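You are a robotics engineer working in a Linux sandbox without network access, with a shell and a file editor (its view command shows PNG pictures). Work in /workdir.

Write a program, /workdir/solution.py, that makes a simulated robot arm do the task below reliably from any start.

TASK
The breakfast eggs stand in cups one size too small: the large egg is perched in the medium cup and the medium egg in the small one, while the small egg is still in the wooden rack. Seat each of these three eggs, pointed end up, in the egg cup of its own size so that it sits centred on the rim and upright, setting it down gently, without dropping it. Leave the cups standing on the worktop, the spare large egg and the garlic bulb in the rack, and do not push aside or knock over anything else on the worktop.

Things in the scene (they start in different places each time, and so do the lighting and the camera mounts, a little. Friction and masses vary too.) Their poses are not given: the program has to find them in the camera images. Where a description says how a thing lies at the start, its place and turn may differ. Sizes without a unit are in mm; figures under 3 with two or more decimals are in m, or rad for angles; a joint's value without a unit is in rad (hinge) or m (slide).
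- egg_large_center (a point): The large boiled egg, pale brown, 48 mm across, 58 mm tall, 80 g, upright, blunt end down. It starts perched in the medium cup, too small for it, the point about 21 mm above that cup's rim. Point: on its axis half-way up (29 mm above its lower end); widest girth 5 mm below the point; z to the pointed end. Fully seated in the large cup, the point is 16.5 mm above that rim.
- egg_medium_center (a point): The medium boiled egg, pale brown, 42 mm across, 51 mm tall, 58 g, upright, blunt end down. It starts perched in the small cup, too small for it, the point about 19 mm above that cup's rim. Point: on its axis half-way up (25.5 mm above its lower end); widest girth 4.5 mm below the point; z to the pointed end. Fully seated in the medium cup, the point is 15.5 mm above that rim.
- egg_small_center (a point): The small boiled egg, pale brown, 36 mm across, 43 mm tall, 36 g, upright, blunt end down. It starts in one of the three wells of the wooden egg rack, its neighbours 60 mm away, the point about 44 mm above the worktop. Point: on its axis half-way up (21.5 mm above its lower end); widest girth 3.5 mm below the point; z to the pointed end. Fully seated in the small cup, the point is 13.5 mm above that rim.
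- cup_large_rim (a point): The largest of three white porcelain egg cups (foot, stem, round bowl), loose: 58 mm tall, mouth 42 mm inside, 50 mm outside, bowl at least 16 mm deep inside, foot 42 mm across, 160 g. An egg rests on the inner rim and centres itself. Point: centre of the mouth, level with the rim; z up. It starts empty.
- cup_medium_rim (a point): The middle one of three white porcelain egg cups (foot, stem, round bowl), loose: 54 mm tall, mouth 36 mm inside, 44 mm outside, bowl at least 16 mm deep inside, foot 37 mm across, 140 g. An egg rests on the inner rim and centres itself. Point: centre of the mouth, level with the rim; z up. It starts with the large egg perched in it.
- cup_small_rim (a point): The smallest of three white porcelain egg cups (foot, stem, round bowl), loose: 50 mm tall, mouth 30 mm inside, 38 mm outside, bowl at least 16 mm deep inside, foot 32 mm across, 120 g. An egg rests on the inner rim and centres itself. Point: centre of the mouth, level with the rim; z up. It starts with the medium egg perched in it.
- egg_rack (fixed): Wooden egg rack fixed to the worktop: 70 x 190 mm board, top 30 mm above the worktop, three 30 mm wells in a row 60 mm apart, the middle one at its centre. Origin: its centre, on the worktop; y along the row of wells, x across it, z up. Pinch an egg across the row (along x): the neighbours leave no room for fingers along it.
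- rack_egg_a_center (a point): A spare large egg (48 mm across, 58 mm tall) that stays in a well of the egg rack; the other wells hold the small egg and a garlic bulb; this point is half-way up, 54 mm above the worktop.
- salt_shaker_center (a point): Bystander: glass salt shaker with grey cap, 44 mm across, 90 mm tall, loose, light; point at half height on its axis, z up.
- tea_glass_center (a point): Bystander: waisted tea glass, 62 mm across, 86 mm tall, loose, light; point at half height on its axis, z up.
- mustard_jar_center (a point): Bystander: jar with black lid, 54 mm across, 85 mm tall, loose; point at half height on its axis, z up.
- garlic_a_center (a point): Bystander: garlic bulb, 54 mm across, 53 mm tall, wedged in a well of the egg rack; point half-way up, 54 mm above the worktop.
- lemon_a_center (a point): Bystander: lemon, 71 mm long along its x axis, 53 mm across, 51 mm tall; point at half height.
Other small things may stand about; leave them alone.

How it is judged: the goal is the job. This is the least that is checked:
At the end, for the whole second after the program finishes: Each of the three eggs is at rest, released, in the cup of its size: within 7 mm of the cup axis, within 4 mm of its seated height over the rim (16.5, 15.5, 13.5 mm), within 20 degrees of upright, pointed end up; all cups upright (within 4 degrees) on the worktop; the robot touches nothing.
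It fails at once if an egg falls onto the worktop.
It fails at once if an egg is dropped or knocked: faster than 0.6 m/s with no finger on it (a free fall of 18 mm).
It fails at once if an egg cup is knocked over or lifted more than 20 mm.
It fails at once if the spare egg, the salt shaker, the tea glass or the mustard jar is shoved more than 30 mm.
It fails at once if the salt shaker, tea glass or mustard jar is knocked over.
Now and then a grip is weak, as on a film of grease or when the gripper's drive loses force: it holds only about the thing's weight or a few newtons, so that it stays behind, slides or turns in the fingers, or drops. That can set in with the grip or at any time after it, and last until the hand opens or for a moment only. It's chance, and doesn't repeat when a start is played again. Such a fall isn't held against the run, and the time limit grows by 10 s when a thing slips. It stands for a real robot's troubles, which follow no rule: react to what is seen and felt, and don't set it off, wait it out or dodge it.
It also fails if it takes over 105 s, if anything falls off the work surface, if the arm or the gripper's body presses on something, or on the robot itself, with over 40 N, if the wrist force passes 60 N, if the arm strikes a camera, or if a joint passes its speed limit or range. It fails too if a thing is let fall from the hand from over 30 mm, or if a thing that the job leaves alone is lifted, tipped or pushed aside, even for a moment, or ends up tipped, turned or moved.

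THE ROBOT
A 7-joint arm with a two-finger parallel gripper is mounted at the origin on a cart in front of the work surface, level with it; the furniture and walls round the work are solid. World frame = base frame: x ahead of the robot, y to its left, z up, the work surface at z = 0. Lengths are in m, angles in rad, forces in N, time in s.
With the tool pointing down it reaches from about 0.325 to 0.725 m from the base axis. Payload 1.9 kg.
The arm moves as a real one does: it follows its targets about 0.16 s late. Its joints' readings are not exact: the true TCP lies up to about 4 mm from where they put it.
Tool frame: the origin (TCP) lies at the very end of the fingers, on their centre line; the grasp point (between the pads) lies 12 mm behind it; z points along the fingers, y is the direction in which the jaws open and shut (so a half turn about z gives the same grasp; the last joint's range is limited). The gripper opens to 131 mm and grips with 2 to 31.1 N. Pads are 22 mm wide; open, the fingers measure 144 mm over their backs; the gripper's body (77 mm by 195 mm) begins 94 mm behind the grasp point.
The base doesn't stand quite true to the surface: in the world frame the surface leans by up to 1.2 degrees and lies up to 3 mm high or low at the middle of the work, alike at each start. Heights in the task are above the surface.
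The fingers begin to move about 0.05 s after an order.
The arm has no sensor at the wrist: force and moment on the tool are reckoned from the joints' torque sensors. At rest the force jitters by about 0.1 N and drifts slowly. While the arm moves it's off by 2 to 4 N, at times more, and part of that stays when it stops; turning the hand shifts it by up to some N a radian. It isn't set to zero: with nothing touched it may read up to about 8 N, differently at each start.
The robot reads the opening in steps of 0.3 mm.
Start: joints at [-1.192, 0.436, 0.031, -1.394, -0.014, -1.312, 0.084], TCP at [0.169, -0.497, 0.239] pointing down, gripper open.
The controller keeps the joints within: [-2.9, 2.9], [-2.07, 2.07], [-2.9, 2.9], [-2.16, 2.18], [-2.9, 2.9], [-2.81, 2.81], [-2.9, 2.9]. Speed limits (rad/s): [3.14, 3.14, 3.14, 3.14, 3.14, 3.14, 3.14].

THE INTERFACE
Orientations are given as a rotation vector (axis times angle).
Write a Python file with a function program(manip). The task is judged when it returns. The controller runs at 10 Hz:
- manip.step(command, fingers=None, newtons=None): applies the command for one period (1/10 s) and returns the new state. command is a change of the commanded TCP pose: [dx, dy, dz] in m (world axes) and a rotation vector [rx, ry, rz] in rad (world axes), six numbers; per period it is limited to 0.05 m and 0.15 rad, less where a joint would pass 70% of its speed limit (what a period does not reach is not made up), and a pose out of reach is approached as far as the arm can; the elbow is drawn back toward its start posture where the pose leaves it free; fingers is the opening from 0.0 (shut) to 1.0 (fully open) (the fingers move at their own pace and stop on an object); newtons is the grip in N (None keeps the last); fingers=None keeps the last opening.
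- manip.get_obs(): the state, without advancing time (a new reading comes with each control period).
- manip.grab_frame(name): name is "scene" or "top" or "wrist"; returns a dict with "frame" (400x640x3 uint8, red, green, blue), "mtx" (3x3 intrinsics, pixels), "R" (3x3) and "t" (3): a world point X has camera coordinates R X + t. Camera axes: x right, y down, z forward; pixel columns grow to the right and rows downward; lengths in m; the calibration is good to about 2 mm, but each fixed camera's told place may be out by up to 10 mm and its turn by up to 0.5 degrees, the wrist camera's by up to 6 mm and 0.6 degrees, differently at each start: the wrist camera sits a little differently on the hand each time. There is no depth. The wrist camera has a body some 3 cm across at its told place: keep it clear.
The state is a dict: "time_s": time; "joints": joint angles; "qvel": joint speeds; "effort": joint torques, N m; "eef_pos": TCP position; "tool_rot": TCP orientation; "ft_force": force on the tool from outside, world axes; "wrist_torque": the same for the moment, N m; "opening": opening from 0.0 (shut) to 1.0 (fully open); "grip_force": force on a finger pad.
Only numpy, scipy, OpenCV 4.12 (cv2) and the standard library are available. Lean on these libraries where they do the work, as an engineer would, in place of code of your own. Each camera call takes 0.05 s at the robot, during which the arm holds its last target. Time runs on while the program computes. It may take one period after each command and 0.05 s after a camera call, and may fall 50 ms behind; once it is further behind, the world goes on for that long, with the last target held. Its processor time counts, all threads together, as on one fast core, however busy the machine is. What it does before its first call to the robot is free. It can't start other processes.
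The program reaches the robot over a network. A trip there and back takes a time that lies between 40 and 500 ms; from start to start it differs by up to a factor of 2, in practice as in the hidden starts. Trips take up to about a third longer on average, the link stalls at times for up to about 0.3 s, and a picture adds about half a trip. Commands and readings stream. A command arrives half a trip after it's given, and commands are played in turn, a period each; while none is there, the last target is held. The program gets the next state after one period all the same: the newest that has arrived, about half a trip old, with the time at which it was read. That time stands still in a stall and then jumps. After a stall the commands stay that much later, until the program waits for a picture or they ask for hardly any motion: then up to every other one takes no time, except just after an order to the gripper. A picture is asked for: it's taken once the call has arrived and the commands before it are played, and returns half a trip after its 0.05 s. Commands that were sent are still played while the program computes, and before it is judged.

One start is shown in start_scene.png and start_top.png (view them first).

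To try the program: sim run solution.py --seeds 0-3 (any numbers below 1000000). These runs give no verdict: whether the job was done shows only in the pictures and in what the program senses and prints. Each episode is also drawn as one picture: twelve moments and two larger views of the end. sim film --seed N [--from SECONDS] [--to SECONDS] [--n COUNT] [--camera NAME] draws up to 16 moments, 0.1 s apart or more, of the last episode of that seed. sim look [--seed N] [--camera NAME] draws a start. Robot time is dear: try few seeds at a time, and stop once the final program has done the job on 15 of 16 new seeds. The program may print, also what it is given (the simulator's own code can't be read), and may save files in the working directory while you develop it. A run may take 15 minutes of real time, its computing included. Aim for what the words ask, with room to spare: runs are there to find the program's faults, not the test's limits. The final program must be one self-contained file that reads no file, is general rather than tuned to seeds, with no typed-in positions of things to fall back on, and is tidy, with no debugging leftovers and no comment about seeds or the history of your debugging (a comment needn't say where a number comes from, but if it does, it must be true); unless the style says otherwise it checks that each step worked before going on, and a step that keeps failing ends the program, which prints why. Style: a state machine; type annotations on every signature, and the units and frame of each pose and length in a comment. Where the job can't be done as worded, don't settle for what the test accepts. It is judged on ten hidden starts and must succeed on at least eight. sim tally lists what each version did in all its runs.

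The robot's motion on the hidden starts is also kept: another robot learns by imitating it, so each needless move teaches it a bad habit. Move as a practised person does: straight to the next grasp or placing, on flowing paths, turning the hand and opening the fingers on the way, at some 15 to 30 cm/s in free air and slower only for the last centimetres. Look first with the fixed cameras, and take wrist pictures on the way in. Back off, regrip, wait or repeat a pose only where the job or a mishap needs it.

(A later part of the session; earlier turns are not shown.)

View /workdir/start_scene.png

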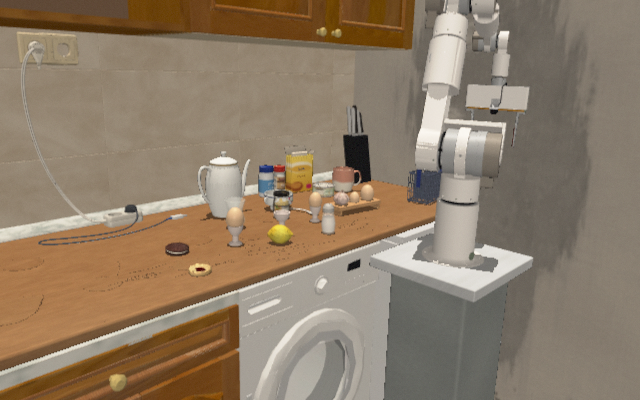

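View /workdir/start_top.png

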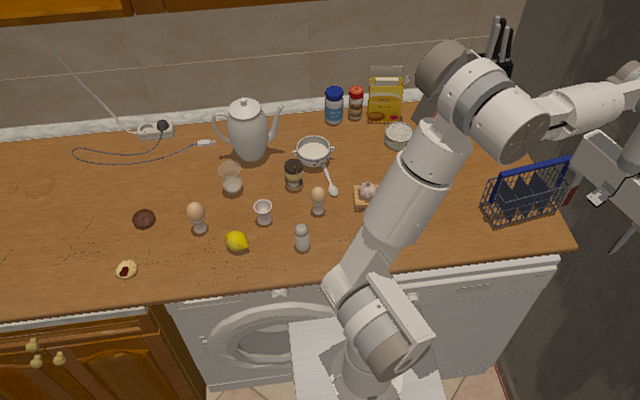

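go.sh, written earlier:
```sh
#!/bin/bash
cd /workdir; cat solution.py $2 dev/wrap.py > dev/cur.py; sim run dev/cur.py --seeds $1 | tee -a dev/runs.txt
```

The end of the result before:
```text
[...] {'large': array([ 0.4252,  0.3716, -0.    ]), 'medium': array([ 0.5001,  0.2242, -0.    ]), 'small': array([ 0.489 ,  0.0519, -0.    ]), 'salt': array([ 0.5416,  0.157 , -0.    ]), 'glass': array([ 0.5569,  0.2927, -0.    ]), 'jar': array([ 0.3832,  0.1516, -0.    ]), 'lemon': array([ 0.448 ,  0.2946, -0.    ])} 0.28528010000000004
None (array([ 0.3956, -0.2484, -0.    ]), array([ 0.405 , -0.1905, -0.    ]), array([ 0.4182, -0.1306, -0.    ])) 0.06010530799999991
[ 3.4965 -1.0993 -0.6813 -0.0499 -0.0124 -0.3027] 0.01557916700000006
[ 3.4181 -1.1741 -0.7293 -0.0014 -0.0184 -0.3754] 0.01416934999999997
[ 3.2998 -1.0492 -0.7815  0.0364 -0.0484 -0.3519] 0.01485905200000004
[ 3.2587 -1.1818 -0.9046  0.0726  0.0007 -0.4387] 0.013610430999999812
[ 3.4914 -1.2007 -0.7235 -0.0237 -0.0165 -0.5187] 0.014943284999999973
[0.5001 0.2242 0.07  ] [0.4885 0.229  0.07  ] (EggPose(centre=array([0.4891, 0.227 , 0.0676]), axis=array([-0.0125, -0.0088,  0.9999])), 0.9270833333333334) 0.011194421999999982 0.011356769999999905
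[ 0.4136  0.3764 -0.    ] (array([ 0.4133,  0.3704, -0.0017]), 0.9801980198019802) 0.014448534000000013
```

```bash
cd /workdir; dev/go.sh 1-2
```

```text
seed 1: ran (30.6 s, 0.33 s of it while the program computed)
  peaks (forces smoothed over 0.04 s; joint_speed as a share of its limit): {'wrist_N': 16.58, 'joint_speed': 0.21}
  printed:
      3.9 s: egg large EggPose(centre=array([0.5167, 0.086 , 0.0673]), axis=array([ 0.0089, -0.0207,  0.9997])) 0.95 moved [ 0.0155 -0.0082 -0.0026]
      6.7 s: rack (array([ 0.4564, -0.3002, -0.    ]), array([ 0.4347, -0.2466, -0.    ]), array([ 0.4145, -0.1892, -0.    ]))
      6.7 s: grip True 0.0472 12.0
      8.1 s: held EggPose(centre=array([-0.0005, -0.0001, -0.0059]), axis=array([ 0.0449, -0.0092, -0.9989])) 0.96 gap 0.0472
      8.1 s: cup [ 0.496   0.1714 -0.0023] 0.98 moved [-0.0045  0.0027  0.0003]
     10.2 s: down [-0.     -0.0027  0.0022] [-0.1957  0.2922  0.5011]
     10.8 s: seated [ 0.0011 -0.0013  0.0011] 4.4 [ 0.056  -0.0537  0.997 ] 0.92
     12.6 s: egg medium EggPose(centre=array([0.5063, 0.4165, 0.065 ]), axis=array([ 0.0032, -0.017 ,  0.9998])) 0.95 moved [-0.0069  0.003   0.003 ]
     14.0 s: grip True 0.0412 12.1
     16.2 s: held EggPose(centre=array([-0.0001, -0.0002, -0.0059]), axis=array([ 0.0355,  0.0262, -0.999 ])) 0.91 gap 0.0412
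     16.2 s: cup [ 0.5153  0.0857 -0.0058] 0.95 moved [-0.0014 -0.0003 -0.0032]
     17.5 s: down [0.0002 0.0003 0.0007] [ 0.6174 -1.3292  1.4365]
     18.1 s: seated [ 0.0013 -0.001   0.0042] 3.3 [ 0.0491 -0.0296  0.9984] 0.95
     20.5 s: egg small EggPose(centre=array([ 0.4736, -0.3113,  0.0323]), axis=array([ 0.0054, -0.0368,  0.9993])) 1.00 moved [ 0.0017 -0.0029 -0.005 ]
     21.9 s: grip True 0.0353 13.2
     25.6 s: held EggPose(centre=array([-0.0007, -0.0001, -0.0117]), axis=array([ 0.0301, -0.0894, -0.9955])) 0.88 gap 0.0353
     25.6 s: cup [ 0.5043  0.4173 -0.0047] 0.96 moved [-0.002   0.0008 -0.005 ]
     27.7 s: down [ 0.0025 -0.0008  0.0071] [-3.1674 -2.7917 17.5785]
     28.3 s: seated [0.0025 0.0008 0.0047] 1.4 [ 0.0154 -0.0183  0.9997] 0.93
    LOG /workdir/data/r_2154544.pkl
seed 2: ran (9.53 s, 0.35 s of it while the program computed)
  peaks (forces smoothed over 0.04 s; joint_speed as a share of its limit): {'wrist_N': 2.91, 'joint_speed': 0.28}
  printed:
      4.3 s: egg large EggPose(centre=array([0.49  , 0.2283, 0.0674]), axis=array([-0.0004,  0.019 ,  0.9998])) 0.94 moved [-0.0101  0.0041 -0.0024]
      5.9 s: rack (array([ 0.3956, -0.2484, -0.    ]), array([ 0.405 , -0.1905, -0.    ]), array([ 0.4182, -0.1306, -0.    ]))
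      5.9 s: grip True 0.0472 12.0
      8.2 s: held EggPose(centre=array([-0.0028,  0.0003, -0.006 ]), axis=array([ 0.0288, -0.1081, -0.9937])) 0.00 gap 0.0006
    Stopped: lost
    LOG /workdir/data/r_2154288.pkl
seed 1 drawn, picture: /workdir/pics/film_5_1.png
seed 2 drawn, picture: /workdir/pics/film_5_2.png
2 run
```

View /workdir/pics/film_5_1.png

View /workdir/pics/film_5_2.png

```bash
cd /workdir; cat > dev/tr.py <<'E'
import sys,pickle,numpy as np,cv2
np.set_printoptions(precision=1,suppress=True,linewidth=200,floatmode='fixed')
log,fr=pickle.load(open(f'data/r_{sys.argv[1]}.pkl','rb'))
a,b=float(sys.argv[2]),float(sys.argv[3]); p=fr[0]['obs']['eef_pos'].copy()
ks={f['k']:f['name'] for f in fr}
for i,(o,c,f,n) in enumerate(log):
    p=p+c[:3]
    if a<=o['time_s']<=b:
        if i in ks: print('   --',ks[i])
        print('%.2f'%o['time_s'],o['eef_pos']*1e3,p*1e3,'F',o['ft_force'],'gap %.1f g %.1f'%(o['opening']*131,o['grip_force']),'qv %.3f'%abs(o['qvel']).max(),'' if f is None else 'f=%.1f'%(f*131),n or '')
ims=[f['frame'][...,::-1] for f in fr if f['name']=='wrist' or len(sys.argv)>4][1:]
while len(ims)%3: ims.append(0*ims[0])
cv2.imwrite('m.png',np.vstack([np.hstack(ims[i:i+3]) for i in range(0,len(ims),3)]))
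E
python3 dev/tr.py 2154288 4 10;  python3 dev/tr.py 2154544 3.5 11; python3 dev/tr.py 2154544 20 29
```

View /workdir/m.png

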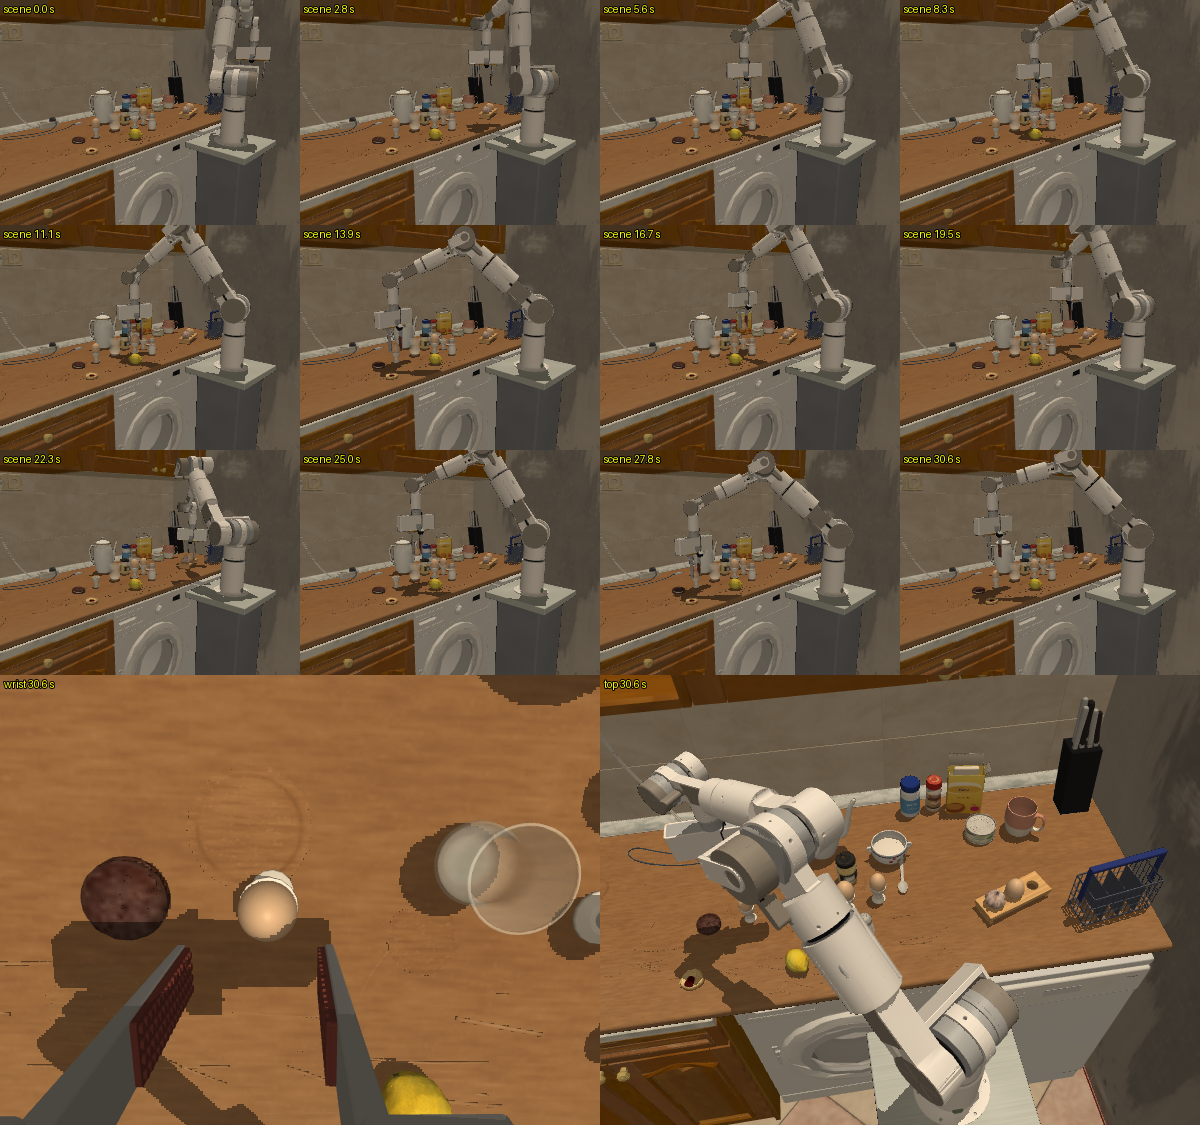

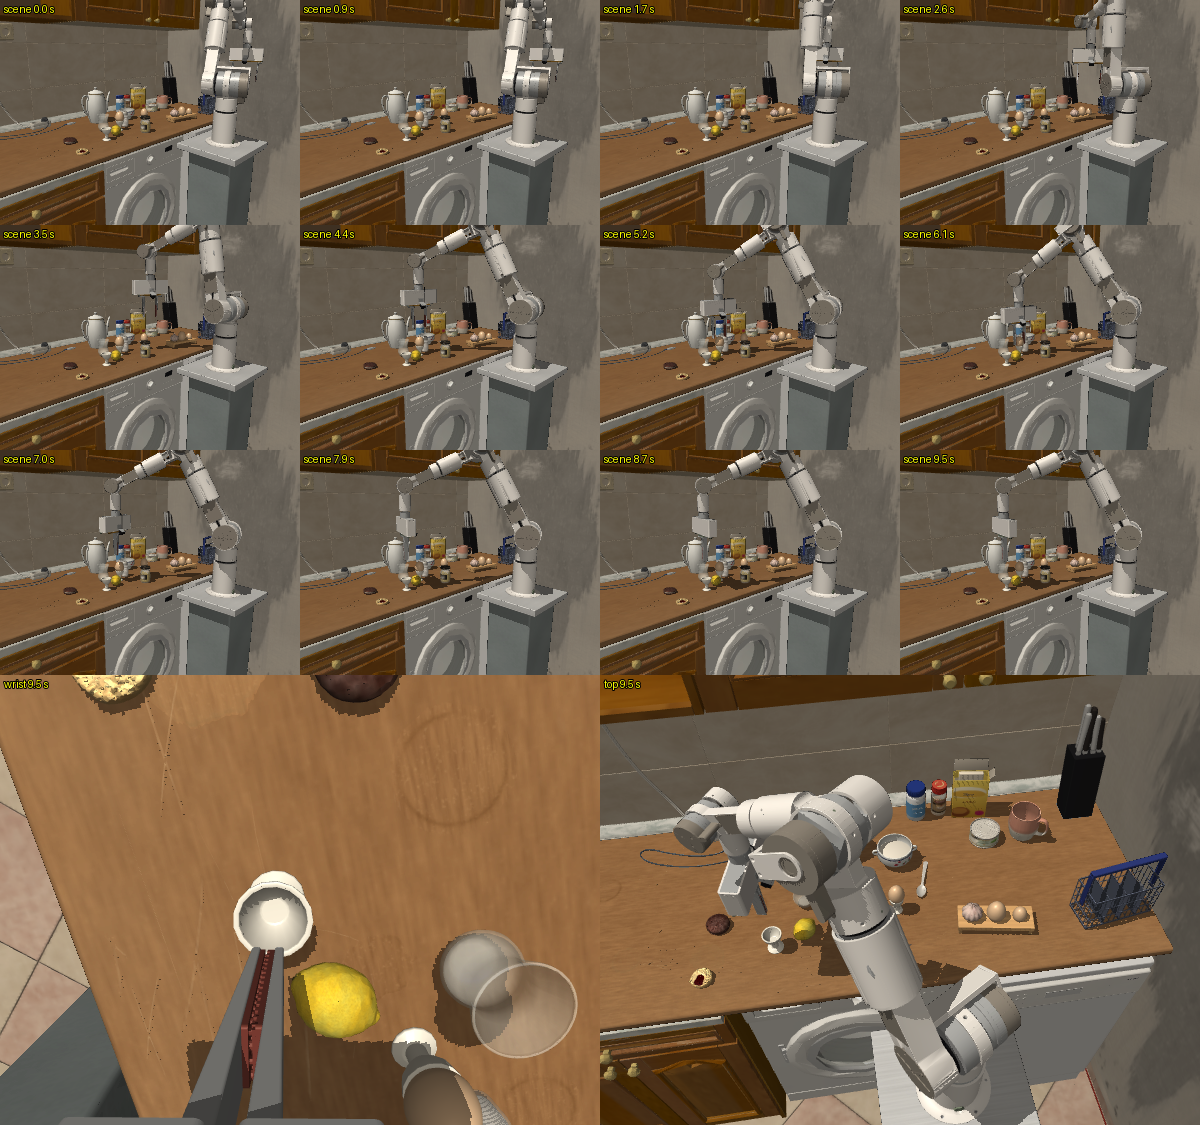

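```text
4.08 [487.9 197.5 156.1] [500.1 224.2 145.0] F [ 1.0  0.3 -2.8] gap 64.1 g 0.0 qv 0.377  
   -- wrist
4.42 [499.5 220.5 147.7] [500.1 224.2 145.0] F [ 1.7  0.1 -2.8] gap 64.1 g 0.0 qv 0.024  
4.52 [500.0 220.6 147.8] [500.1 224.2 145.0] F [ 1.3  0.7 -2.6] gap 64.1 g 0.0 qv 0.012  
4.62 [500.1 220.6 147.6] [498.5 225.4 145.0] F [ 1.5  0.6 -2.4] gap 64.1 g 0.0 qv 0.096  
4.72 [500.0 220.8 147.5] [495.1 228.0 136.4] F [ 1.6  0.3 -2.4] gap 64.1 g 0.0 qv 0.123  
4.82 [499.3 221.3 147.3] [491.6 230.7 118.0] F [ 1.8  0.2 -2.7] gap 64.1 g 0.0 qv 0.125  
4.92 [498.7 223.8 145.0] [490.1 231.9  97.9] F [ 0.6 -0.3 -2.6] gap 64.1 g 0.0 qv 0.175  
5.02 [495.3 226.7 133.6] [490.1 231.9  80.8] F [ 0.1  1.2 -3.3] gap 64.1 g 0.0 qv 0.365  
5.12 [492.0 228.7 115.3] [490.1 231.9  68.7] F [-0.7  0.1 -3.9] gap 64.1 g 0.0 qv 0.442  
5.22 [490.0 229.8  96.4] [490.1 231.9  61.6] F [-0.8 -0.8 -3.4] gap 64.1 g 0.0 qv 0.409  
5.32 [489.4 229.6  80.5] [490.1 231.9  58.6] F [-0.2 -0.1 -3.9] gap 64.1 g 0.0 qv 0.310  
5.42 [489.4 229.4  69.5] [490.1 231.9  57.7] F [-0.6  0.7 -3.0] gap 64.1 g 0.0 qv 0.200  
5.52 [489.8 229.2  63.6] [490.1 231.9  57.7] F [-0.7  0.2 -3.6] gap 64.1 g 0.0 qv 0.109  
5.62 [489.9 229.2  61.1] [490.1 231.9  57.7] F [-0.4  0.0 -3.4] gap 64.1 g 0.0 qv 0.094 f=0.0 12.0
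   -- top
6.04 [490.0 228.8  60.1] [490.1 231.9  60.7] F [-0.6 -0.6 -2.3] gap 47.5 g 5.3 qv 0.005  
6.14 [490.0 228.8  60.0] [490.1 231.9  75.4] F [-0.5 -0.6 -2.3] gap 47.5 g 4.1 qv 0.008  
6.24 [489.8 229.0  60.3] [490.1 231.9 100.0] F [ 0.6 -0.7 -3.8] gap 47.5 g 4.1 qv 0.065  
6.34 [488.5 228.7  66.2] [489.6 232.8 124.5] F [-0.5 -0.3 -5.8] gap 47.5 g 4.0 qv 0.272  
6.44 [489.8 228.5  84.5] [487.7 236.6 139.3] F [-1.1 -1.8 -1.7] gap 40.0 g 4.0 qv 0.488  
6.54 [491.1 229.8 108.6] [483.8 244.1 142.3] F [ 0.7  0.3 -3.0] gap 7.5 g 0.0 qv 0.527  
6.64 [490.5 231.2 129.4] [478.5 254.5 142.3] F [ 0.1  0.7 -3.0] gap 0.9 g 0.0 qv 0.391  
6.74 [488.4 236.1 141.5] [472.8 265.9 142.3] F [ 1.3 -0.0 -2.8] gap 0.6 g 0.0 qv 0.506  
6.84 [483.4 244.3 144.6] [467.0 277.2 142.3] F [ 0.1 -0.7 -4.0] gap 0.6 g 0.0 qv 0.696  
6.94 [478.4 254.8 145.6] [461.3 288.6 142.3] F [-0.4  0.2 -3.6] gap 0.6 g 0.0 qv 0.798  
7.04 [472.5 266.0 145.6] [455.5 299.9 142.3] F [-0.3  0.7 -3.9] gap 0.6 g 0.0 qv 0.833  
7.14 [466.8 277.3 145.6] [449.7 311.2 142.3] F [ 0.5  1.3 -3.8] gap 0.6 g 0.0 qv 0.845  
7.24 [461.0 288.6 145.6] [444.0 322.6 142.3] F [-0.9  0.3 -4.0] gap 0.6 g 0.0 qv 0.850  
7.34 [455.3 300.0 145.8] [438.2 333.9 142.3] F [-1.1  1.1 -4.2] gap 0.6 g 0.0 qv 0.852  
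7.44 [449.3 311.1 146.2] [432.5 345.3 142.3] F [-0.9 -0.1 -3.9] gap 0.6 g 0.0 qv 0.858  
7.54 [443.3 322.3 146.0] [426.7 356.6 142.3] F [-1.4 -0.5 -4.3] gap 0.6 g 0.0 qv 0.860  
7.64 [437.6 333.6 146.0] [421.4 367.0 142.3] F [-1.2  0.1 -4.0] gap 0.6 g 0.0 qv 0.864  
7.74 [431.8 344.9 146.0] [417.6 374.6 142.3] F [-0.3  0.0 -3.3] gap 0.6 g 0.0 qv 0.860  
7.84 [426.1 356.0 145.9] [415.6 378.3 142.3] F [-1.0 -0.3 -4.0] gap 0.6 g 0.0 qv 0.801  
7.94 [421.1 365.6 145.9] [415.2 379.3 142.3] F [-1.6 -0.2 -2.6] gap 0.6 g 0.0 qv 0.642  
3.55 [476.9  49.7 166.2] [500.1  92.3 145.9] F [ 2.2 -0.3 -1.1] gap 64.1 g 0.0 qv 0.400  
3.65 [487.2  69.1 157.9] [501.2  94.2 145.0] F [ 0.5 -0.7 -0.8] gap 64.1 g 0.0 qv 0.328  
   -- wrist
3.98 [500.4  90.6 147.8] [501.2  94.2 145.0] F [ 0.9 -0.9 -0.2] gap 64.1 g 0.0 qv 0.021  
4.08 [500.9  90.7 147.8] [501.2  94.2 145.0] F [ 0.7 -0.3 -1.1] gap 64.1 g 0.0 qv 0.018  
4.18 [501.1  90.6 147.6] [501.2  94.2 145.0] F [ 1.0 -0.7 -1.0] gap 64.1 g 0.0 qv 0.090  
4.28 [501.1  90.9 147.5] [501.2  94.2 145.0] F [ 0.6 -0.6 -1.1] gap 64.1 g 0.0 qv 0.107  
4.38 [501.1  91.2 147.4] [501.2  94.2 145.0] F [ 0.2 -0.3 -1.5] gap 64.1 g 0.0 qv 0.103  
4.48 [501.1  91.3 147.3] [501.2  94.2 145.0] F [ 0.3 -0.9 -1.6] gap 64.1 g 0.0 qv 0.104  
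4.58 [501.1  91.4 147.3] [501.2  94.2 145.0] F [ 0.3 -0.9 -1.7] gap 64.1 g 0.0 qv 0.103  
4.68 [501.1  91.4 147.2] [501.2  94.2 145.0] F [ 0.2 -0.9 -1.6] gap 64.1 g 0.0 qv 0.100  
4.78 [501.1  91.5 147.2] [501.2  94.2 145.0] F [ 0.2 -0.8 -1.6] gap 64.1 g 0.0 qv 0.096  
4.88 [501.1  91.5 147.2] [501.2  94.2 145.0] F [ 0.3 -0.9 -1.5] gap 64.1 g 0.0 qv 0.093  
4.98 [501.1  91.5 147.2] [501.2  94.2 145.0] F [ 0.2 -1.0 -1.4] gap 64.1 g 0.0 qv 0.088  
5.08 [501.1  91.5 147.2] [501.2  94.2 145.0] F [ 0.2 -0.9 -1.4] gap 64.1 g 0.0 qv 0.086  
5.18 [501.1  91.5 147.2] [501.2  94.2 145.0] F [ 0.2 -0.8 -1.3] gap 64.1 g 0.0 qv 0.083  
5.28 [501.1  91.5 147.2] [501.2  94.2 145.0] F [ 0.3 -0.8 -1.3] gap 64.1 g 0.0 qv 0.080  
5.38 [501.1  91.5 147.2] [501.2  94.2 145.0] F [ 0.2 -0.8 -1.2] gap 64.1 g 0.0 qv 0.076  
5.48 [501.1  91.5 147.2] [503.6  92.9 145.0] F [ 0.2 -0.8 -1.3] gap 64.1 g 0.0 qv 0.072  
5.58 [501.1  91.5 147.2] [508.9  90.1 136.7] F [ 0.1 -0.9 -1.2] gap 64.1 g 0.0 qv 0.070  
5.68 [502.4  91.3 147.4] [514.2  87.3 118.8] F [ 0.2 -0.4 -0.8] gap 64.1 g 0.0 qv 0.071  
5.78 [506.0  89.5 144.8] [516.7  86.0  99.3] F [ 0.9 -1.9 -0.1] gap 64.1 g 0.0 qv 0.173  
5.88 [511.0  87.6 133.5] [516.7  86.0  82.7] F [ 0.5  0.1 -0.6] gap 64.1 g 0.0 qv 0.303  
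5.98 [515.1  85.0 115.7] [516.7  86.0  70.9] F [-0.3 -1.6 -1.0] gap 64.1 g 0.0 qv 0.390  
6.08 [516.5  83.2  97.1] [516.7  86.0  64.1] F [ 1.7 -1.1 -0.2] gap 64.1 g 0.0 qv 0.388  
6.18 [516.5  83.3  81.8] [516.7  86.0  61.1] F [ 0.8 -1.2 -1.6] gap 64.1 g 0.0 qv 0.306  
6.28 [516.3  83.0  71.2] [516.7  86.0  60.3] F [ 0.0 -0.4 -2.2] gap 64.1 g 0.0 qv 0.194  
6.38 [516.7  83.0  65.8] [516.7  86.0  60.3] F [ 0.6 -1.4 -0.9] gap 64.1 g 0.0 qv 0.101  
6.48 [516.8  83.2  63.6] [516.7  86.0  60.3] F [ 1.9 -1.0 -1.4] gap 64.1 g 0.0 qv 0.050 f=0.0 12.0
   -- top
6.90 [516.8  83.5  62.7] [516.7  86.0  63.3] F [ 2.0  0.0 -0.3] gap 47.2 g 12.0 qv 0.004  
7.00 [516.8  83.4  62.7] [516.7  86.0  78.0] F [ 2.3  0.1 -0.0] gap 47.2 g 12.0 qv 0.007  
7.10 [516.2  83.2  63.0] [516.7  86.0 102.6] F [ 1.8 -0.7 -1.6] gap 47.2 g 12.0 qv 0.096  
7.20 [514.5  82.5  69.7] [516.3  87.7 127.2] F [ 0.8 -1.8 -2.7] gap 47.2 g 12.0 qv 0.273  
7.30 [515.6  82.6  86.8] [515.0  94.6 142.0] F [ 1.0 -0.9 -3.4] gap 47.2 g 12.0 qv 0.491  
7.40 [516.4  83.0 110.3] [512.3 108.4 145.0] F [ 1.6 -0.4 -2.2] gap 47.2 g 12.0 qv 0.547  
7.50 [516.8  85.4 132.0] [508.6 127.3 145.0] F [ 1.3 -1.0 -0.9] gap 47.2 g 12.0 qv 0.406  
7.60 [515.4  93.9 143.9] [504.9 146.3 145.0] F [ 1.6 -1.3 -1.8] gap 47.2 g 12.0 qv 0.200  
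7.70 [511.2 110.2 146.2] [502.2 160.1 145.0] F [ 1.7 -1.4 -1.3] gap 47.2 g 12.0 qv 0.297  
7.80 [507.2 129.5 146.4] [500.8 167.0 145.0] F [ 1.3 -1.0 -1.7] gap 47.2 g 12.0 qv 0.309  
7.90 [504.0 147.2 147.3] [500.5 168.7 145.0] F [ 1.1 -0.5 -1.7] gap 47.2 g 12.0 qv 0.253  
   -- wrist
8.23 [500.5 165.4 147.2] [499.4 169.3 139.3] F [ 1.7  0.1 -1.3] gap 47.2 g 12.0 qv 0.015  
8.33 [500.7 165.1 147.2] [497.5 170.5 126.1] F [ 1.4 -0.7 -1.1] gap 47.2 g 12.0 qv 0.005  
8.43 [501.3 165.7 145.9] [496.4 171.2 110.3] F [ 1.3 -0.4 -1.8] gap 47.2 g 12.0 qv 0.135  
8.53 [499.9 166.8 137.9] [496.4 171.2  95.0] F [ 0.5 -0.4 -1.2] gap 47.2 g 12.0 qv 0.282  
8.63 [497.6 168.0 124.0] [496.4 171.2  82.2] F [ 0.9 -0.2 -0.8] gap 47.2 g 12.0 qv 0.362  
8.73 [496.6 168.5 108.8] [496.4 171.2  72.7] F [ 2.0 -0.3 -1.8] gap 47.2 g 12.0 qv 0.364  
8.83 [496.2 168.4  94.2] [496.4 171.2  66.6] F [ 0.6 -1.0 -1.4] gap 47.2 g 12.0 qv 0.315  
8.93 [496.0 168.4  82.2] [496.4 171.2  63.2] F [ 1.2 -0.7 -2.9] gap 47.2 g 12.0 qv 0.247  
9.03 [496.1 168.3  73.7] [496.4 171.2  61.8] F [ 1.5 -0.6 -2.1] gap 47.2 g 12.0 qv 0.171  
9.13 [496.3 168.4  68.4] [496.4 171.2  61.4] F [ 1.3 -1.6 -1.0] gap 47.2 g 12.0 qv 0.101  
9.23 [496.4 168.4  65.6] [496.4 171.2  61.4] F [ 1.7 -0.5 -1.2] gap 47.2 g 12.0 qv 0.050  
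9.33 [496.8 168.7  64.6] [496.4 171.2  61.4] F [ 1.2  0.7 -0.9] gap 47.2 g 12.0 qv 0.032  
9.43 [496.8 168.8  64.2] [496.4 171.2  61.4] F [ 1.4  0.2 -0.8] gap 47.2 g 12.0 qv 0.029  
9.53 [496.4 168.5  63.8] [496.4 171.2  61.4] F [ 1.5  0.3 -0.6] gap 47.2 g 12.0 qv 0.029  
9.63 [496.4 168.4  63.7] [496.4 171.2  61.4] F [ 1.7  0.5 -0.4] gap 47.5 g 7.4 qv 0.027  
9.73 [496.5 168.5  63.7] [496.4 171.2  61.4] F [ 1.8  0.6 -0.2] gap 47.5 g 5.8 qv 0.025  
9.83 [496.5 168.5  63.6] [496.4 171.2  61.4] F [ 1.4  0.5 -0.2] gap 47.5 g 5.8 qv 0.025  
9.93 [496.5 168.5  63.6] [496.4 171.2  61.4] F [ 1.3  0.5 -0.3] gap 47.5 g 5.8 qv 0.023  
10.03 [496.5 168.4  63.6] [496.4 171.2  61.4] F [ 1.3  0.3 -0.5] gap 47.5 g 5.8 qv 0.024  
10.13 [496.5 168.4  63.6] [496.4 171.2  61.4] F [ 1.4  0.2 -0.4] gap 47.5 g 5.8 qv 0.023  
10.23 [496.4 168.4  63.6] [496.4 171.2  61.4] F [ 1.5  0.2 -0.6] gap 47.2 g 12.0 qv 0.020  
10.33 [496.4 168.4  63.6] [496.4 171.2  61.4] F [ 1.5  0.2 -0.6] gap 47.2 g 12.0 qv 0.020 f=64.0 
10.43 [496.3 168.3  63.6] [496.4 171.2  61.4] F [ 1.3  0.1 -0.2] gap 48.7 g 0.1 qv 0.024  
10.53 [496.1 167.8  63.5] [496.4 171.2  61.4] F [ 1.5  0.5 -0.2] gap 61.2 g 0.0 qv 0.023  
   -- wrist
10.87 [496.2 168.2  63.6] [496.4 171.2  64.4] F [ 2.0  0.1 -0.5] gap 64.1 g 0.0 qv 0.005  
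10.97 [496.2 168.3  63.6] [496.4 171.2  78.9] F [ 2.0  0.1 -0.6] gap 64.1 g 0.0 qv 0.002  
20.07 [ 479.4 -234.6  145.0] [ 472.9 -293.9  142.8] F [ 0.7 -2.5 -0.9] gap 51.9 g 0.0 qv 0.468  
20.18 [ 476.3 -260.3  144.8] [ 472.0 -302.6  142.8] F [ 0.5 -2.7 -0.4] gap 51.9 g 0.0 qv 0.445  
20.27 [ 473.3 -282.7  144.4] [ 471.7 -304.8  142.8] F [ 0.9 -2.3 -0.6] gap 51.9 g 0.0 qv 0.361  
   -- wrist
20.61 [ 471.7 -306.7  144.9] [ 471.7 -304.8  142.8] F [ 1.0 -3.5 -0.3] gap 51.9 g 0.0 qv 0.021  
20.71 [ 471.9 -306.7  145.0] [ 471.7 -304.8  142.8] F [ 0.7 -3.8  0.2] gap 51.9 g 0.0 qv 0.014  
20.81 [ 472.1 -306.9  144.8] [ 472.2 -306.0  131.0] F [ 0.7 -4.1  0.2] gap 51.9 g 0.0 qv 0.068  
20.91 [ 472.0 -307.1  144.6] [ 473.0 -308.2  105.8] F [ 0.2 -3.4 -0.6] gap 51.9 g 0.0 qv 0.079  
21.01 [ 473.0 -308.6  141.1] [ 473.4 -309.4   78.2] F [ 1.1 -2.2  0.1] gap 51.9 g 0.0 qv 0.200  
21.11 [ 473.9 -310.4  126.6] [ 473.4 -309.4   54.7] F [ 0.1 -2.6 -0.2] gap 51.9 g 0.0 qv 0.443  
21.21 [ 473.9 -311.6  101.7] [ 473.4 -309.4   38.1] F [ 0.4 -3.4 -1.1] gap 51.9 g 0.0 qv 0.547  
21.31 [ 473.6 -311.9   75.6] [ 473.4 -309.4   28.5] F [ 0.8 -2.5 -0.6] gap 51.9 g 0.0 qv 0.512  
21.41 [ 473.1 -311.7   53.8] [ 473.4 -309.4   24.2] F [ 1.1 -2.6 -0.9] gap 51.9 g 0.0 qv 0.396  
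21.51 [ 472.9 -311.6   38.6] [ 473.4 -309.4   23.1] F [ 0.6 -2.1 -1.9] gap 51.9 g 0.0 qv 0.255  
21.61 [ 473.0 -311.9   30.3] [ 473.4 -309.4   23.0] F [ 0.5 -2.7 -0.9] gap 51.9 g 0.0 qv 0.135  
21.71 [ 473.3 -312.1   28.1] [ 473.4 -309.4   23.0] F [-1.1 -1.2  4.1] gap 51.9 g 2.6 qv 0.045 f=0.0 12.0
21.81 [ 472.6 -312.4   27.9] [ 473.4 -309.4   23.0] F [-3.0 -0.3 10.3] gap 50.6 g 5.3 qv 0.091  
21.91 [ 471.7 -314.8   28.0] [ 473.4 -309.4   23.0] F [-3.1 -2.2  8.1] gap 35.3 g 13.2 qv 0.048  
22.01 [ 471.7 -314.8   27.9] [ 473.4 -309.4   25.0] F [-3.5 -1.9  9.2] gap 35.3 g 13.6 qv 0.047  
22.11 [ 471.7 -314.8   28.0] [ 473.4 -309.4   35.4] F [-3.5 -2.1  9.0] gap 35.3 g 13.4 qv 0.046  
22.21 [ 471.7 -314.8   28.0] [ 473.4 -309.4   56.0] F [-3.2 -3.0  5.4] gap 35.3 g 12.5 qv 0.048  
22.31 [ 472.5 -312.3   29.5] [ 473.4 -309.4   82.9] F [ 0.6 -2.9 -2.8] gap 35.3 g 12.0 qv 0.205  
22.41 [ 472.5 -310.4   42.2] [ 473.5 -307.2  109.8] F [ 0.4 -2.7 -2.8] gap 35.3 g 12.0 qv 0.348  
22.51 [ 472.9 -312.0   64.8] [ 473.9 -298.2  130.3] F [ 0.1 -2.9 -1.0] gap 35.3 g 12.0 qv 0.514  
22.61 [ 473.5 -311.5   91.0] [ 474.7 -280.2  140.8] F [-0.2 -2.1 -2.0] gap 35.3 g 12.0 qv 0.543  
22.71 [ 473.3 -308.7  116.0] [ 475.8 -255.5  142.7] F [ 0.9 -2.4 -1.9] gap 35.3 g 12.0 qv 0.425  
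22.81 [ 474.2 -298.2  134.3] [ 477.0 -228.6  142.7] F [ 0.5 -3.2 -0.9] gap 35.3 g 12.0 qv 0.325  
22.91 [ 475.6 -278.8  143.5] [ 478.3 -201.6  142.7] F [ 0.9 -2.9 -1.3] gap 35.3 g 12.0 qv 0.344  
23.01 [ 476.4 -253.3  145.7] [ 479.5 -174.6  142.7] F [ 0.6 -1.8 -1.0] gap 35.3 g 12.0 qv 0.412  
23.11 [ 477.8 -226.5  146.4] [ 480.7 -147.7  142.7] F [ 0.6 -3.8 -1.4] gap 35.3 g 12.0 qv 0.431  
23.21 [ 479.1 -199.6  146.6] [ 481.9 -120.7  142.7] F [ 1.6 -3.1 -1.6] gap 35.3 g 12.0 qv 0.439  
23.31 [ 480.4 -172.6  146.8] [483.1 -93.8 142.7] F [ 1.3 -3.0 -1.8] gap 35.3 g 12.0 qv 0.446  
23.41 [ 481.7 -145.7  146.9] [484.3 -66.8 142.7] F [ 2.1 -2.0 -1.3] gap 35.3 g 12.0 qv 0.450  
23.51 [ 483.0 -118.8  146.9] [485.5 -39.9 142.7] F [ 1.4 -2.5 -1.7] gap 35.3 g 12.0 qv 0.451  
23.61 [484.2 -91.8 147.0] [486.7 -12.9 142.7] F [ 1.3 -2.1 -1.2] gap 35.3 g 12.0 qv 0.453  
23.71 [485.5 -64.9 147.1] [487.9  14.1 142.7] F [ 1.0 -1.8 -1.0] gap 35.3 g 12.0 qv 0.449  
23.81 [486.8 -38.0 147.1] [489.2  41.0 142.7] F [ 1.1 -2.4 -0.9] gap 35.3 g 12.0 qv 0.447  
23.91 [488.0 -11.1 147.1] [490.4  68.0 142.7] F [ 1.2 -0.9 -1.8] gap 35.3 g 12.0 qv 0.441  
24.01 [489.5  15.9 147.0] [491.6  94.9 142.7] F [ 1.2 -1.5 -1.0] gap 35.3 g 12.0 qv 0.432  
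24.11 [490.3  42.8 147.3] [492.8 121.9 142.7] F [ 1.7 -0.5 -0.7] gap 35.3 g 12.0 qv 0.423  
24.21 [491.6  69.7 147.4] [494.0 148.8 142.7] F [ 1.5 -1.4 -2.3] gap 35.3 g 12.0 qv 0.414  
24.31 [492.8  96.6 147.4] [495.2 175.8 142.7] F [ 1.0 -1.4 -1.7] gap 35.3 g 12.0 qv 0.403  
24.41 [494.1 123.6 147.4] [496.4 202.7 142.7] F [ 1.3 -1.1 -1.7] gap 35.3 g 12.0 qv 0.390  
24.51 [495.3 150.5 147.3] [497.6 229.7 142.7] F [ 1.6 -0.7 -1.6] gap 35.3 g 12.0 qv 0.376  
24.61 [496.5 177.5 147.2] [498.8 256.7 142.7] F [ 1.3 -0.2 -1.2] gap 35.3 g 12.0 qv 0.364  
24.71 [497.8 204.4 147.1] [500.1 283.6 142.7] F [ 0.9 -0.4 -0.6] gap 35.3 g 12.0 qv 0.358  
24.81 [499.0 231.4 147.0] [501.3 310.6 142.7] F [ 2.0 -1.1 -1.2] gap 35.3 g 12.0 qv 0.406  
24.91 [500.2 258.3 146.9] [502.5 337.5 142.7] F [ 1.6 -0.3 -1.9] gap 35.3 g 12.0 qv 0.457  
25.01 [501.4 285.3 146.7] [503.7 364.5 142.7] F [ 2.2 -0.4 -1.5] gap 35.3 g 12.0 qv 0.509  
25.11 [502.6 312.3 146.5] [504.8 389.2 142.7] F [ 1.7  0.5 -0.8] gap 35.3 g 12.0 qv 0.565  
25.21 [503.9 339.2 146.4] [505.6 407.2 142.7] F [ 1.6  0.3 -1.0] gap 35.3 g 12.0 qv 0.624  
25.31 [504.8 365.6 146.0] [506.0 416.1 142.7] F [ 1.5  0.1 -0.9] gap 35.3 g 12.0 qv 0.643  
25.41 [505.1 388.7 145.3] [506.1 418.4 142.7] F [ 1.0 -0.5 -0.8] gap 35.3 g 12.0 qv 0.550  
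   -- wrist
25.74 [505.9 414.9 145.1] [505.8 418.6 135.8] F [ 2.2  0.5 -1.2] gap 35.3 g 12.0 qv 0.031  
25.84 [506.5 414.7 145.4] [505.1 418.9 119.8] F [ 2.0  0.9 -1.4] gap 35.3 g 12.0 qv 0.009  
25.94 [507.4 415.2 143.7] [504.8 419.0 100.6] F [ 2.5  0.5 -0.7] gap 35.3 g 12.0 qv 0.143  
26.04 [507.0 416.0 134.2] [504.8 419.0  82.1] F [ 1.6 -0.3 -0.4] gap 35.6 g 2.6 qv 0.300  
26.14 [505.4 416.2 116.9] [504.8 419.0  66.6] F [ 0.1  0.8 -1.6] gap 35.3 g 12.0 qv 0.383  
26.24 [504.9 416.1  98.3] [504.8 419.0  55.1] F [ 1.7  0.1 -1.0] gap 35.3 g 12.0 qv 0.385  
26.34 [504.5 415.9  80.5] [504.8 419.0  47.6] F [ 1.5  0.9 -2.6] gap 35.3 g 12.0 qv 0.333  
26.44 [504.3 415.8  65.9] [504.8 419.0  43.5] F [ 0.8  0.5 -1.4] gap 35.3 g 12.0 qv 0.259  
26.54 [504.3 415.9  55.6] [504.8 419.0  41.8] F [ 1.8 -0.9 -1.9] gap 35.3 g 12.0 qv 0.174  
26.64 [506.8 416.1  51.2] [504.8 419.0  41.3] F [ 2.1 -0.3  4.9] gap 35.3 g 12.0 qv 0.073  
26.74 [507.2 416.2  50.8] [504.8 419.0  41.3] F [-0.7 -2.2 12.4] gap 35.3 g 12.0 qv 0.054  
26.84 [507.4 416.3  50.7] [504.8 419.0  41.3] F [-1.7 -2.3 15.6] gap 35.3 g 12.0 qv 0.049  
26.94 [507.5 416.3  50.7] [504.8 419.0  41.3] F [-1.7 -2.6 15.6] gap 35.3 g 12.0 qv 0.046  
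27.04 [507.5 416.3  50.7] [504.8 419.0  41.3] F [-1.7 -2.4 15.7] gap 35.3 g 12.0 qv 0.043  
27.14 [507.5 416.3  50.6] [504.8 419.0  41.3] F [-1.7 -2.5 15.7] gap 35.3 g 12.0 qv 0.042  
27.24 [507.5 416.4  50.6] [504.8 419.0  41.3] F [-1.7 -2.5 15.6] gap 35.3 g 12.0 qv 0.039  
27.34 [507.5 416.4  50.6] [504.8 419.0  41.3] F [-1.7 -2.5 15.6] gap 35.3 g 12.0 qv 0.037  
27.44 [507.5 416.4  50.6] [504.8 419.0  41.3] F [-1.8 -2.5 15.6] gap 35.3 g 12.0 qv 0.037  
27.54 [507.5 416.4  50.6] [504.8 419.0  41.3] F [-1.7 -2.5 15.5] gap 35.3 g 12.0 qv 0.035  
27.64 [507.5 416.4  50.6] [504.8 419.0  41.3] F [-1.7 -2.5 15.5] gap 35.3 g 12.0 qv 0.033  
27.74 [507.5 416.4  50.6] [504.8 419.0  41.3] F [-1.8 -2.5 15.6] gap 35.3 g 12.0 qv 0.031  
27.84 [507.5 416.4  50.6] [504.8 419.0  41.3] F [-1.7 -2.5 15.5] gap 35.3 g 12.0 qv 0.032 f=52.0 
27.94 [507.9 417.2  49.6] [504.8 419.0  41.3] F [2.7 1.3 0.3] gap 36.6 g 0.0 qv 0.106  
28.04 [506.8 416.8  46.8] [504.8 419.0  41.3] F [1.9 0.2 2.1] gap 49.1 g 1.3 qv 0.045  
   -- wrist
28.38 [504.1 415.9  42.7] [504.8 419.0  43.7] F [ 2.4 -0.2 -1.5] gap 51.9 g 0.0 qv 0.006  
28.48 [504.3 416.1  42.9] [504.8 419.0  56.0] F [ 2.3 -0.4 -0.8] gap 51.9 g 0.0 qv 0.010  
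28.57 [504.3 416.0  43.3] [504.8 419.0  78.6] F [ 2.0 -0.2 -1.4] gap 51.9 g 0.0 qv 0.056  
28.68 [503.4 415.4  48.2] [504.8 419.0 105.4] F [ 1.2  0.1 -2.8] gap 51.9 g 0.0 qv 0.198  
28.77 [504.1 415.6  64.1] [504.8 419.0 128.1] F [ 2.0 -0.2 -1.3] gap 51.9 g 0.0 qv 0.382  
28.88 [505.3 415.6  87.8] [504.8 419.0 140.4] F [ 1.8  0.7 -1.8] gap 51.9 g 0.0 qv 0.508  
28.98 [505.5 416.7 113.2] [504.8 419.0 142.7] F [1.7 0.1 0.3] gap 51.9 g 0.0 qv 0.488
```

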